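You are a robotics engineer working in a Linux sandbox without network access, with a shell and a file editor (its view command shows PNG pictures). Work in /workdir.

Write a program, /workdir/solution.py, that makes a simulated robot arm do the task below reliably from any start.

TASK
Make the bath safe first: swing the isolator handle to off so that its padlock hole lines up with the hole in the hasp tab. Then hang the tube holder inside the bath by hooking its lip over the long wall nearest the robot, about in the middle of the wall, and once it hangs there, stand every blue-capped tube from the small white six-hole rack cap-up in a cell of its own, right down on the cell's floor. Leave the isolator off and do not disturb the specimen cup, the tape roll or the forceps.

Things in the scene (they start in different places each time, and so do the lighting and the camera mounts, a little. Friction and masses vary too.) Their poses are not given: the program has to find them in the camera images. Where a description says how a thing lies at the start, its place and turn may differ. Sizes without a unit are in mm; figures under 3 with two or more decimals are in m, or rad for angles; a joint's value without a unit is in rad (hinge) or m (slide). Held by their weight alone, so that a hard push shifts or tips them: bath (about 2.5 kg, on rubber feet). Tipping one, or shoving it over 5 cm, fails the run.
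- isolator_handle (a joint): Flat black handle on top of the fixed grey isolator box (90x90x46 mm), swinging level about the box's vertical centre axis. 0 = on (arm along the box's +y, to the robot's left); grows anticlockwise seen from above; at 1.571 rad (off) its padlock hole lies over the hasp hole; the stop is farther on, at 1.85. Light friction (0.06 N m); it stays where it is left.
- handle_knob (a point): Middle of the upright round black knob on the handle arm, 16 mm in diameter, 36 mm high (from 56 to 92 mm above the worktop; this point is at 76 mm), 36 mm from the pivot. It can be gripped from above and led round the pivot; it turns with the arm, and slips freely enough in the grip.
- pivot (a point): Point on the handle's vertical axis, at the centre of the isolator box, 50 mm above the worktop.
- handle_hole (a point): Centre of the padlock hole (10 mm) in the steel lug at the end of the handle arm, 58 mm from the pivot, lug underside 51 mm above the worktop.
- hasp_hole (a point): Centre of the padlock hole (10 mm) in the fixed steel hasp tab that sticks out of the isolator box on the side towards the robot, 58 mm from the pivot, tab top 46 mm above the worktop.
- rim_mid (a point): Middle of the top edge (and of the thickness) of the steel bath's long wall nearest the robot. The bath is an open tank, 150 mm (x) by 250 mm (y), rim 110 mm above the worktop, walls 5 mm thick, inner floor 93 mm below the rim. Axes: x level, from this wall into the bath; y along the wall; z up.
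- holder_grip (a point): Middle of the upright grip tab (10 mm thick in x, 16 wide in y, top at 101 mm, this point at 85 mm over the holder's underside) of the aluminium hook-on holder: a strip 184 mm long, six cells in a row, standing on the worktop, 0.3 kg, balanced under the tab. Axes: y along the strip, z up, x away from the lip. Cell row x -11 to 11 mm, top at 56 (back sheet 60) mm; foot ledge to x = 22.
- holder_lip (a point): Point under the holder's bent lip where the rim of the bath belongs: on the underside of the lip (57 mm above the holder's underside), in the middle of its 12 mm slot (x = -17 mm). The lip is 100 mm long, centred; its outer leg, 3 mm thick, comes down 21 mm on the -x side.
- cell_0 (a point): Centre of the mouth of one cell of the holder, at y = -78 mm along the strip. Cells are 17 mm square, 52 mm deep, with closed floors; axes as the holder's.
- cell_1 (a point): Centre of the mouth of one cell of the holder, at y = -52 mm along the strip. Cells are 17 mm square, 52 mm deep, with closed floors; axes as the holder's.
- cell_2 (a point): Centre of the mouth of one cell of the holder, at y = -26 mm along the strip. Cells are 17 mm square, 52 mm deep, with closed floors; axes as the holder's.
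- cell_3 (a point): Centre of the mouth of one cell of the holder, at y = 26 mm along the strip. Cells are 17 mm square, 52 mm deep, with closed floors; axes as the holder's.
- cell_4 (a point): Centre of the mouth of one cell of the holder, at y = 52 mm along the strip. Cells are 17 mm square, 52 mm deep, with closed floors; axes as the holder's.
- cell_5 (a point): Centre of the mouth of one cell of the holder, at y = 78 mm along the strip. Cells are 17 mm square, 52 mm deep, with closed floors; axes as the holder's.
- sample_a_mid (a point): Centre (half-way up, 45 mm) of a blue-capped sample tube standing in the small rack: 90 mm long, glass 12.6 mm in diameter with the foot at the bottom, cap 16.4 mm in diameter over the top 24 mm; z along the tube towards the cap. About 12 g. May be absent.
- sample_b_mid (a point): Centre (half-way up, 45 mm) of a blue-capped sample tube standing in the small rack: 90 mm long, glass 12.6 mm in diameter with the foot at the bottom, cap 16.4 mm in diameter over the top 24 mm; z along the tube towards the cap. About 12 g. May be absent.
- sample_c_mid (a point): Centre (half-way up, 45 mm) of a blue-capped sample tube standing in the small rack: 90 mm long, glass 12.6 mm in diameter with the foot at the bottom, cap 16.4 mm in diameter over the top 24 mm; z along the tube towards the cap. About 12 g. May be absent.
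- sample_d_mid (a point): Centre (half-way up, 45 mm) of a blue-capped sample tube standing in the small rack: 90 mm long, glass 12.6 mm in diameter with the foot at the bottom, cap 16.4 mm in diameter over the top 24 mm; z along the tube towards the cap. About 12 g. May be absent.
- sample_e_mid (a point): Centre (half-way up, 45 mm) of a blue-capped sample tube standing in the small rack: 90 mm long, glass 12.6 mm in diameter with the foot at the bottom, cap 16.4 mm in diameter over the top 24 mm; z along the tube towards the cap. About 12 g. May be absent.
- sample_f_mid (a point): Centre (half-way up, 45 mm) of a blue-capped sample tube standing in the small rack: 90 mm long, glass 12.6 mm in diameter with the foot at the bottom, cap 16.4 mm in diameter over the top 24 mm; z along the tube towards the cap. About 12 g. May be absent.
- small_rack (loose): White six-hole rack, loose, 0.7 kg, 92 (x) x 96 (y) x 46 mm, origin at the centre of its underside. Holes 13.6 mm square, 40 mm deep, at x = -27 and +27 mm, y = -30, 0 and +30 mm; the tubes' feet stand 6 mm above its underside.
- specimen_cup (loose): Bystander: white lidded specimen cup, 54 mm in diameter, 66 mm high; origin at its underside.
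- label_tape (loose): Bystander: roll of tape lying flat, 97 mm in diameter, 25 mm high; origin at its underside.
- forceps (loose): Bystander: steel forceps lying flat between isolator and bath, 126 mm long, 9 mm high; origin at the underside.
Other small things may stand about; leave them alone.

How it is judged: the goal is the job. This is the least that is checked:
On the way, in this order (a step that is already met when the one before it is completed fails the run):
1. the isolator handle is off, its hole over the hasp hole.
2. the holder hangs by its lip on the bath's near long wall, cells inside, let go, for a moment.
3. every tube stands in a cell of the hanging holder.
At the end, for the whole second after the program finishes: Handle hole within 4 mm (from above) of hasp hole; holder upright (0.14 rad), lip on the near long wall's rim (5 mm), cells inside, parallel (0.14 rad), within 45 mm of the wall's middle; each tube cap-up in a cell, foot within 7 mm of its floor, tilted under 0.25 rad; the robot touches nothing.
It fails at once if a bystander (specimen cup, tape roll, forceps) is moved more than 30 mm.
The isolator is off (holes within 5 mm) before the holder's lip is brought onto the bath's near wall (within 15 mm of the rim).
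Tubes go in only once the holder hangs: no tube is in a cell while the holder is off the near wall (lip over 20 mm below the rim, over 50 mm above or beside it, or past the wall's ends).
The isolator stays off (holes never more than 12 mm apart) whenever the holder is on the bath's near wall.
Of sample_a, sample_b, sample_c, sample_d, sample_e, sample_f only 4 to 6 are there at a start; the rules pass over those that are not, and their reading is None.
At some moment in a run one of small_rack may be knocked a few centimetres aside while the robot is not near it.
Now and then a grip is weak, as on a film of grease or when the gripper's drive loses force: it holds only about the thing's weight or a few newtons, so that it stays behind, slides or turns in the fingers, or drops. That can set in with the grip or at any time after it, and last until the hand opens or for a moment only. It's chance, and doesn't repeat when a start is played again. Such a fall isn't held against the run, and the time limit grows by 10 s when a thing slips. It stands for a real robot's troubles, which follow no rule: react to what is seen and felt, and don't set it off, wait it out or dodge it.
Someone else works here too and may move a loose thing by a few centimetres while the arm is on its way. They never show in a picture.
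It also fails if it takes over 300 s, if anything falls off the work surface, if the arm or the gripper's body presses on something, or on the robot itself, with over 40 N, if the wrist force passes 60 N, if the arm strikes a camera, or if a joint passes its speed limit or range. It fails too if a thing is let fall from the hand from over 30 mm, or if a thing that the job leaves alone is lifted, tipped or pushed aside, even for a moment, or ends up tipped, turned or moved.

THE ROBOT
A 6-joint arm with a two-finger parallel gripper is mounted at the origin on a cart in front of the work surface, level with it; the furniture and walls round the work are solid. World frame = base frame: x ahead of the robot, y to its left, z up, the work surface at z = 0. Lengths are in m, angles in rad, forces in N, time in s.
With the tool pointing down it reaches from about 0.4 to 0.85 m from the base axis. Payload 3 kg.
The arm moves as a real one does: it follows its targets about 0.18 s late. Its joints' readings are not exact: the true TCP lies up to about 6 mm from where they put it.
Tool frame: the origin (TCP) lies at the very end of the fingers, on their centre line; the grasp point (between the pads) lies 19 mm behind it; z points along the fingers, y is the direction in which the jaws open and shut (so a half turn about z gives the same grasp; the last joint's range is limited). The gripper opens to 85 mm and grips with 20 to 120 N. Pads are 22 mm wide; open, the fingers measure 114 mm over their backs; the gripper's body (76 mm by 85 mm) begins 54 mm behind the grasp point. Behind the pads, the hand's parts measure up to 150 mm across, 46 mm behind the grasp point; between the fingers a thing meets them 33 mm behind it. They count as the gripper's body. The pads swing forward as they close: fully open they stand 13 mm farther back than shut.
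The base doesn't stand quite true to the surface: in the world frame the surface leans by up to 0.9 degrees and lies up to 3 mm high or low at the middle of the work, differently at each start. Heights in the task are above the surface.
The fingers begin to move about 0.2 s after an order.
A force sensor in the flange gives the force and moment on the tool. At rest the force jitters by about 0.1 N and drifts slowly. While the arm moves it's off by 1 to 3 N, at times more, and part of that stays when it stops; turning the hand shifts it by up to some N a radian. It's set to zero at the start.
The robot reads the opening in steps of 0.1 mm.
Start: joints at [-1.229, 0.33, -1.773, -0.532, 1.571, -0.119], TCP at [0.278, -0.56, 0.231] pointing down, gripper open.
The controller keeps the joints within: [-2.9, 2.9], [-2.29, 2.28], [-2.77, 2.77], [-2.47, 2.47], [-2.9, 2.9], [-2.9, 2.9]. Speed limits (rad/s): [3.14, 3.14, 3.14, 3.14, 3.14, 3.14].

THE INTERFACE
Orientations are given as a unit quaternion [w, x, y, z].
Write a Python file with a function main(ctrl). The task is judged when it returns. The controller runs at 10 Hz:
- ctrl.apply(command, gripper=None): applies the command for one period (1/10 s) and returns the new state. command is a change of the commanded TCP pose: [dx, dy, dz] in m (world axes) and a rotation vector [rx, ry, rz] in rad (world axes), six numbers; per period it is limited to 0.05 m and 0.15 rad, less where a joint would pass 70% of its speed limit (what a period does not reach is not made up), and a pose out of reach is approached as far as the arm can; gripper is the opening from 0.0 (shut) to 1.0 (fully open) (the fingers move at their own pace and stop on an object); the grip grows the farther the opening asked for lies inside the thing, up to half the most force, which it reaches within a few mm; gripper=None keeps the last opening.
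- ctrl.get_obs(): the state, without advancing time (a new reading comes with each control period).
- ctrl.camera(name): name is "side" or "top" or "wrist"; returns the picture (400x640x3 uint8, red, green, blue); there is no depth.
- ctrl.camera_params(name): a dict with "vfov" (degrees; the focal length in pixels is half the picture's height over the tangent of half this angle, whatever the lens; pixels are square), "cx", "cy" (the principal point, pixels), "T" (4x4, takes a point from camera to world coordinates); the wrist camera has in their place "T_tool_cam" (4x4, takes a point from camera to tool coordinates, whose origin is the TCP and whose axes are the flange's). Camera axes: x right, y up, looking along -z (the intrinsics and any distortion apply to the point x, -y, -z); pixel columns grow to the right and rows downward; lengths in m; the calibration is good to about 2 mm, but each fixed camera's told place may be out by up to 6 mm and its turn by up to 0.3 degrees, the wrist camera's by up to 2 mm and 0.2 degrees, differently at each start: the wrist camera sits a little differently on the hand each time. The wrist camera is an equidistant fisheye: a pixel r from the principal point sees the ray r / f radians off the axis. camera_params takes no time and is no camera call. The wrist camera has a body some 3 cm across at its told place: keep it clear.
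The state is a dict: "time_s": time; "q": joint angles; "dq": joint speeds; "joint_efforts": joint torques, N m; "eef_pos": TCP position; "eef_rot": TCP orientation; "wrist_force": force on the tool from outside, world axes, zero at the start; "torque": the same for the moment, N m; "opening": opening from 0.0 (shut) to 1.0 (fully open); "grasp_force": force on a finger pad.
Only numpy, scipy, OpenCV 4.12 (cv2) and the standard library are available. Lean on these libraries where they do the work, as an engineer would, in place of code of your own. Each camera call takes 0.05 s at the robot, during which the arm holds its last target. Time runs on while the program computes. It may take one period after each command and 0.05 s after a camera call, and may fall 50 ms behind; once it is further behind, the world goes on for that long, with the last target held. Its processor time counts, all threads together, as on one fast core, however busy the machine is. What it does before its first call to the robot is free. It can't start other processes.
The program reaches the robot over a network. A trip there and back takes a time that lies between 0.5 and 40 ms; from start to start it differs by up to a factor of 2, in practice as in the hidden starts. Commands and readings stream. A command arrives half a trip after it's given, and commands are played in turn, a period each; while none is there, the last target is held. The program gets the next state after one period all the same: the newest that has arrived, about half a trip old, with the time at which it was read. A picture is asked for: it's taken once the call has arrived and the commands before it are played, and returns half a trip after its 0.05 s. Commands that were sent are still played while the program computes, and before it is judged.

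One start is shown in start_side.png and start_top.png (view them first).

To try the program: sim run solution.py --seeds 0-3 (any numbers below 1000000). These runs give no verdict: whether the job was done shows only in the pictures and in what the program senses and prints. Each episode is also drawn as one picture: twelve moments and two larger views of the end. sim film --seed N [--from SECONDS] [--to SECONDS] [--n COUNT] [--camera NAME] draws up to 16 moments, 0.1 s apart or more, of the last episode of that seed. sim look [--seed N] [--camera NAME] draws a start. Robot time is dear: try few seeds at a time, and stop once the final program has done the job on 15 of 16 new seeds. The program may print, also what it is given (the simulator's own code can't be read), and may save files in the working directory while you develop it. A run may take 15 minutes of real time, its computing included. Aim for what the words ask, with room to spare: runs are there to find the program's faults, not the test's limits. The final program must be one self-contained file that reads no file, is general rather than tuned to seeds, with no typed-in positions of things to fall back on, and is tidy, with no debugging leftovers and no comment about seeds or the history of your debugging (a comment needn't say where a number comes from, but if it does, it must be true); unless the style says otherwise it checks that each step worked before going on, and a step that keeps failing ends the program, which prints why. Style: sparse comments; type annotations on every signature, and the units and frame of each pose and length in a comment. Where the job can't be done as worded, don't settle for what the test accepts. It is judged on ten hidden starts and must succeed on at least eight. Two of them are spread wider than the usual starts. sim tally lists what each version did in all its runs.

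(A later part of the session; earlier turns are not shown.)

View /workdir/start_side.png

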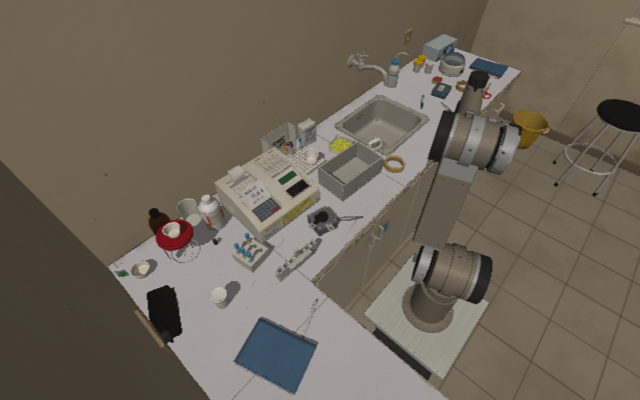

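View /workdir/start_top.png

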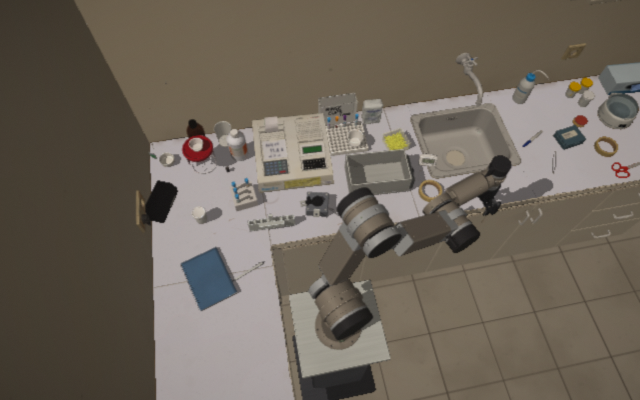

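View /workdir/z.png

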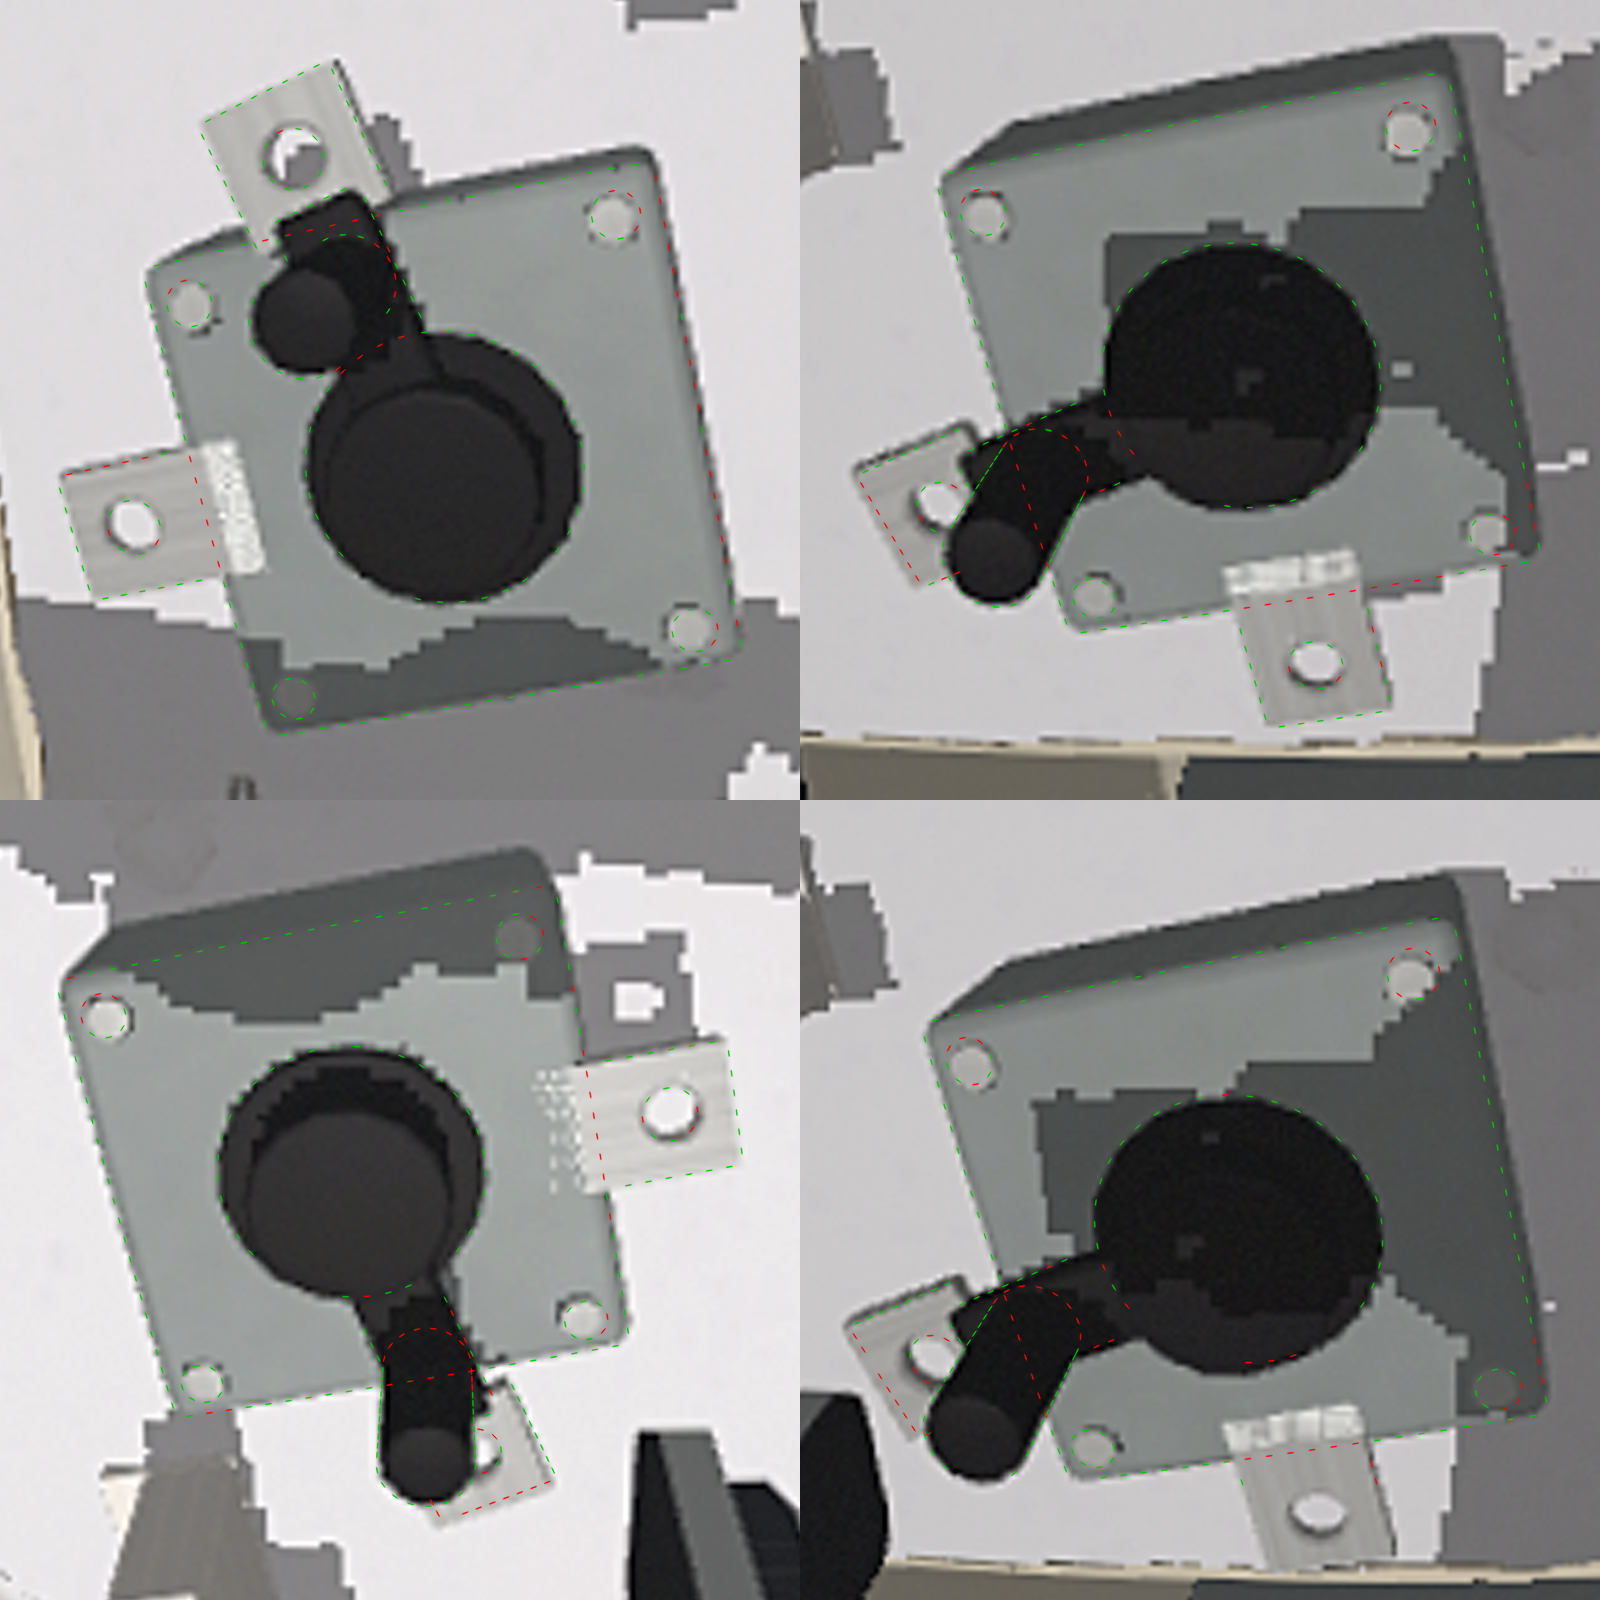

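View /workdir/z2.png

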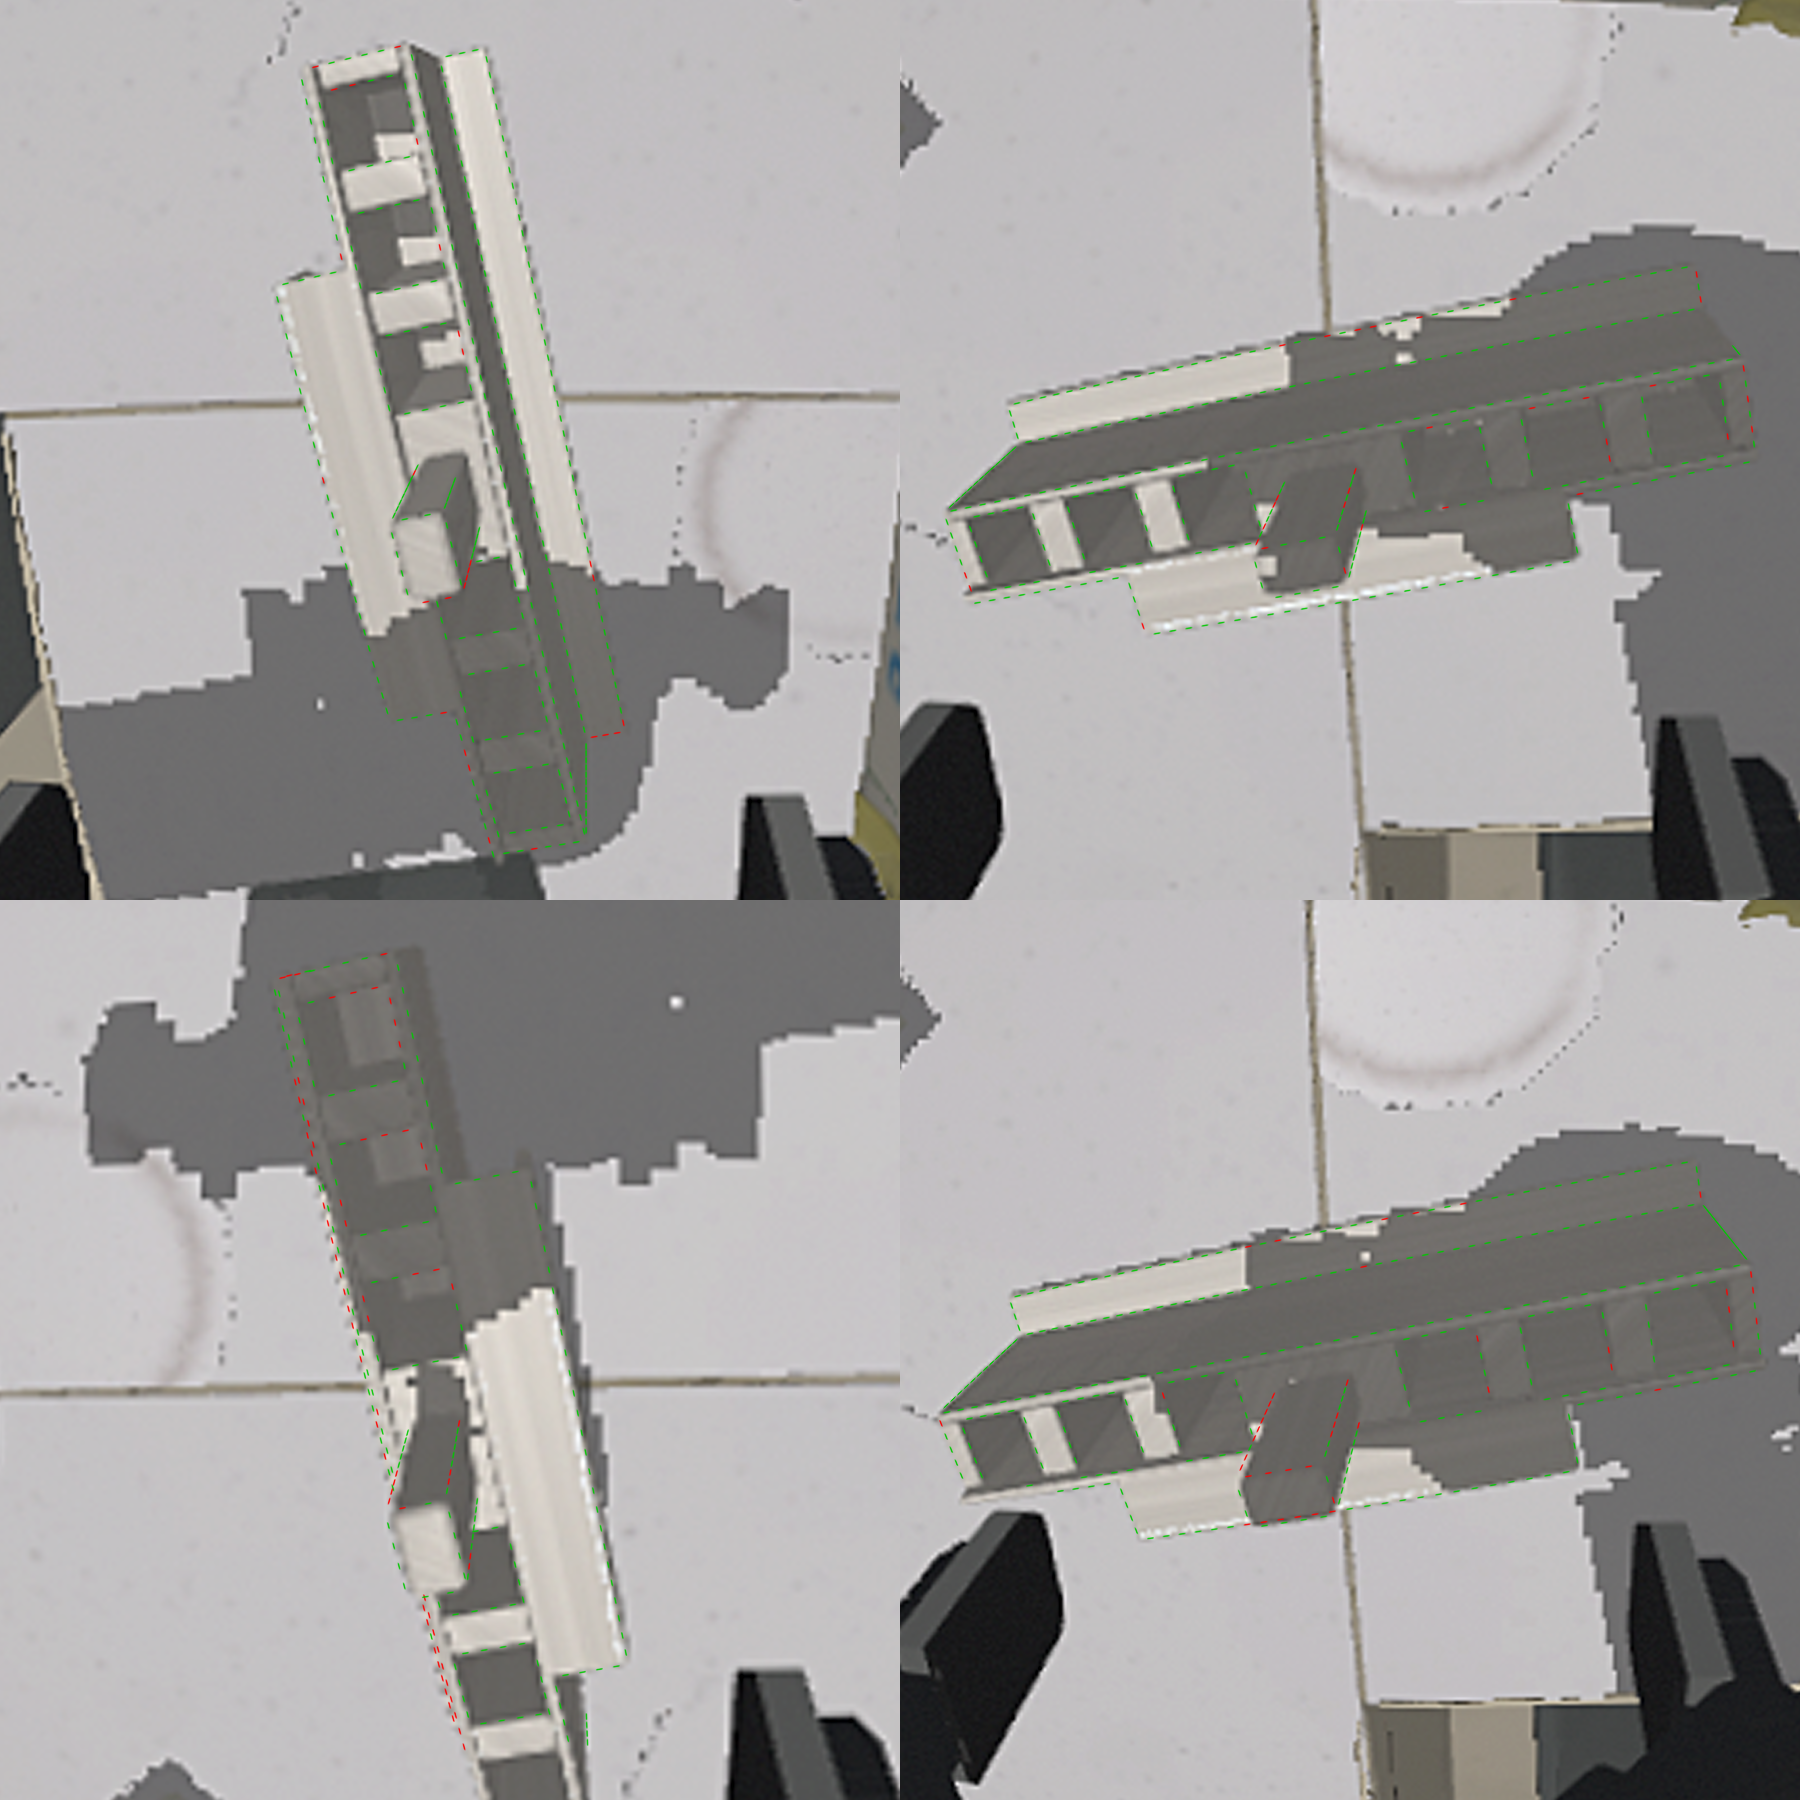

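```bash
cd /workdir && cat > dev/p2.py <<'E'
import numpy as np, cv2, pickle, os, time
from scipy.spatial.transform import Rotation as R
def rot(q): return R.from_quat([q[1],q[2],q[3],q[0]])
def down(yaw,pitch=0): return R.from_euler('z',yaw)*R.from_euler('y',pitch)*R.from_euler('x',np.pi)
def main(ctrl):
    np.set_printoptions(precision=4,suppress=True)
    o=ctrl.get_obs(); st=dict(p=o['eef_pos'].copy(),r=rot(o['eef_rot'])); out=[]; log=[]
    par={n:ctrl.camera_params(n) for n in ('side','top','wrist')}
    def move(p,r,g=None,v=0.3):
        p=np.array(p,float);d=p-st['p'];w=(r*st['r'].inv()).as_rotvec()
        n=int(max(np.linalg.norm(d)/v*15,np.linalg.norm(w)/1.2*15,4))+1
        s=np.linspace(0,1,n+1);s=s*s*(3-2*s);t=time.time()
        for ds in np.diff(s):
            log.append(ctrl.apply(np.r_[d*ds,w*ds],g))
        st['p']=p;st['r']=r
        for i in range(4): log.append(ctrl.apply(np.zeros(6),g))
        print('move %.3f/step'%((time.time()-t)/(n+4)),end=' ')
    def snap(name,cam='wrist'):
        t=time.time();im=ctrl.camera(cam); out.append(dict(name=name,cam=cam,im=im,obs=ctrl.get_obs()));print(cam,'%.2f'%(time.time()-t),end=' ')
    for y in (-0.3,-0.06,0.18,0.4):
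        move([0.52,y,0.30],down(-np.pi/2)); snap('s%.1f'%y)
    snap('top2','top');snap('side2','side')
    fn='data/p2_%d.pkl'%(par['top']['cx']*1000);print(fn)
    pickle.dump(dict(par=par,out=out,log=log),open(fn,'wb'))
E
time sim run dev/p2.py --seeds 1-8; ls data
```

```text
seed 1: ran (9.02 s)
  peaks (forces smoothed over 0.04 s; joint_speed as a share of its limit): {'wrist_N': 0.89, 'joint_speed': 0.26}
  printed:
    move 0.272/step wrist 8.38 move 0.293/step wrist 2.50 move 0.279/step wrist 1.69 move 0.291/step wrist 1.79 top 2.48 side 2.49 data/p2_325830.pkl
seed 2: ran (9.07 s)
  peaks (forces smoothed over 0.04 s; joint_speed as a share of its limit): {'wrist_N': 0.94, 'joint_speed': 0.26}
  printed:
    move 0.272/step wrist 8.29 move 0.295/step wrist 2.53 move 0.255/step wrist 2.07 move 0.314/step wrist 1.62 top 2.14 side 2.29 data/p2_325830.pkl
seed 3: ran (9.01 s)
  peaks (forces smoothed over 0.04 s; joint_speed as a share of its limit): {'wrist_N': 0.94, 'joint_speed': 0.26}
  printed:
    move 0.273/step wrist 8.15 move 0.286/step wrist 2.30 move 0.245/step wrist 1.86 move 0.303/step wrist 1.64 top 2.24 side 2.15 data/p2_325830.pkl
seed 4: ran (9.01 s)
  peaks (forces smoothed over 0.04 s; joint_speed as a share of its limit): {'wrist_N': 0.89, 'joint_speed': 0.26}
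  printed:
    move 0.267/step wrist 8.62 move 0.301/step wrist 2.79 move 0.301/step wrist 2.61 move 0.321/step wrist 2.41 top 2.72 side 2.80 data/p2_325830.pkl
seed 5: ran (9.08 s)
  peaks (forces smoothed over 0.04 s; joint_speed as a share of its limit): {'wrist_N': 0.93, 'joint_speed': 0.26}
  printed:
    move 0.299/step wrist 6.08 move 0.280/step wrist 2.95 move 0.304/step wrist 2.02 move 0.294/step wrist 2.02 top 2.51 side 2.90 data/p2_325830.pkl
seed 6: ran (9.06 s)
  peaks (forces smoothed over 0.04 s; joint_speed as a share of its limit): {'wrist_N': 0.96, 'joint_speed': 0.26}
  printed:
    move 0.310/step wrist 7.49 move 0.316/step wrist 3.11 move 0.308/step wrist 2.54 move 0.329/step wrist 2.28 top 3.00 side 2.70 data/p2_325830.pkl
seed 7: ran (9.06 s)
  peaks (forces smoothed over 0.04 s; joint_speed as a share of its limit): {'wrist_N': 0.92, 'joint_speed': 0.26}
  printed:
    move 0.312/step wrist 7.08 move 0.308/step wrist 3.33 move 0.294/step wrist 2.59 move 0.317/step wrist 2.97 top 3.27 side 3.04 data/p2_325830.pkl
seed 8: ran (8.99 s)
  peaks (forces smoothed over 0.04 s; joint_speed as a share of its limit): {'wrist_N': 0.91, 'joint_speed': 0.26}
  printed:
    move 0.275/step wrist 7.06 move 0.301/step wrist 2.36 move 0.310/step wrist 2.46 move 0.338/step wrist 1.57 top 1.86 side 2.09 data/p2_325830.pkl
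seed 1 drawn, picture: /workdir/pics/film_10_1.png
seed 2 drawn, picture: /workdir/pics/film_10_2.png
seed 3 drawn, picture: /workdir/pics/film_10_3.png
seed 4 drawn, picture: /workdir/pics/film_10_4.png
seed 5 drawn, picture: /workdir/pics/film_10_5.png
seed 6 drawn, picture: /workdir/pics/film_10_6.png
seed 7 drawn, picture: /workdir/pics/film_10_7.png
seed 8 drawn, picture: /workdir/pics/film_10_8.png
8 run
bath-1.6.png
bath0.0.png
bath1.6.png
g0.0.png
g0.2.png
g0.5.png
holder-1.6.png
holder0.0.png
holder1.6.png
holderlow.png
iso-1.6.png
iso0.0.png
iso1.6.png
isolow.png
p1_1799224359.pkl
p2_325830.pkl
rack-1.6.png
rack0.0.png
rack1.6.png
racklow.png
s-0.3.png
s0.0.png
s0.3.png
t.png

real	2m56.526s
user	0m0.086s
sys	0m0.014s
```

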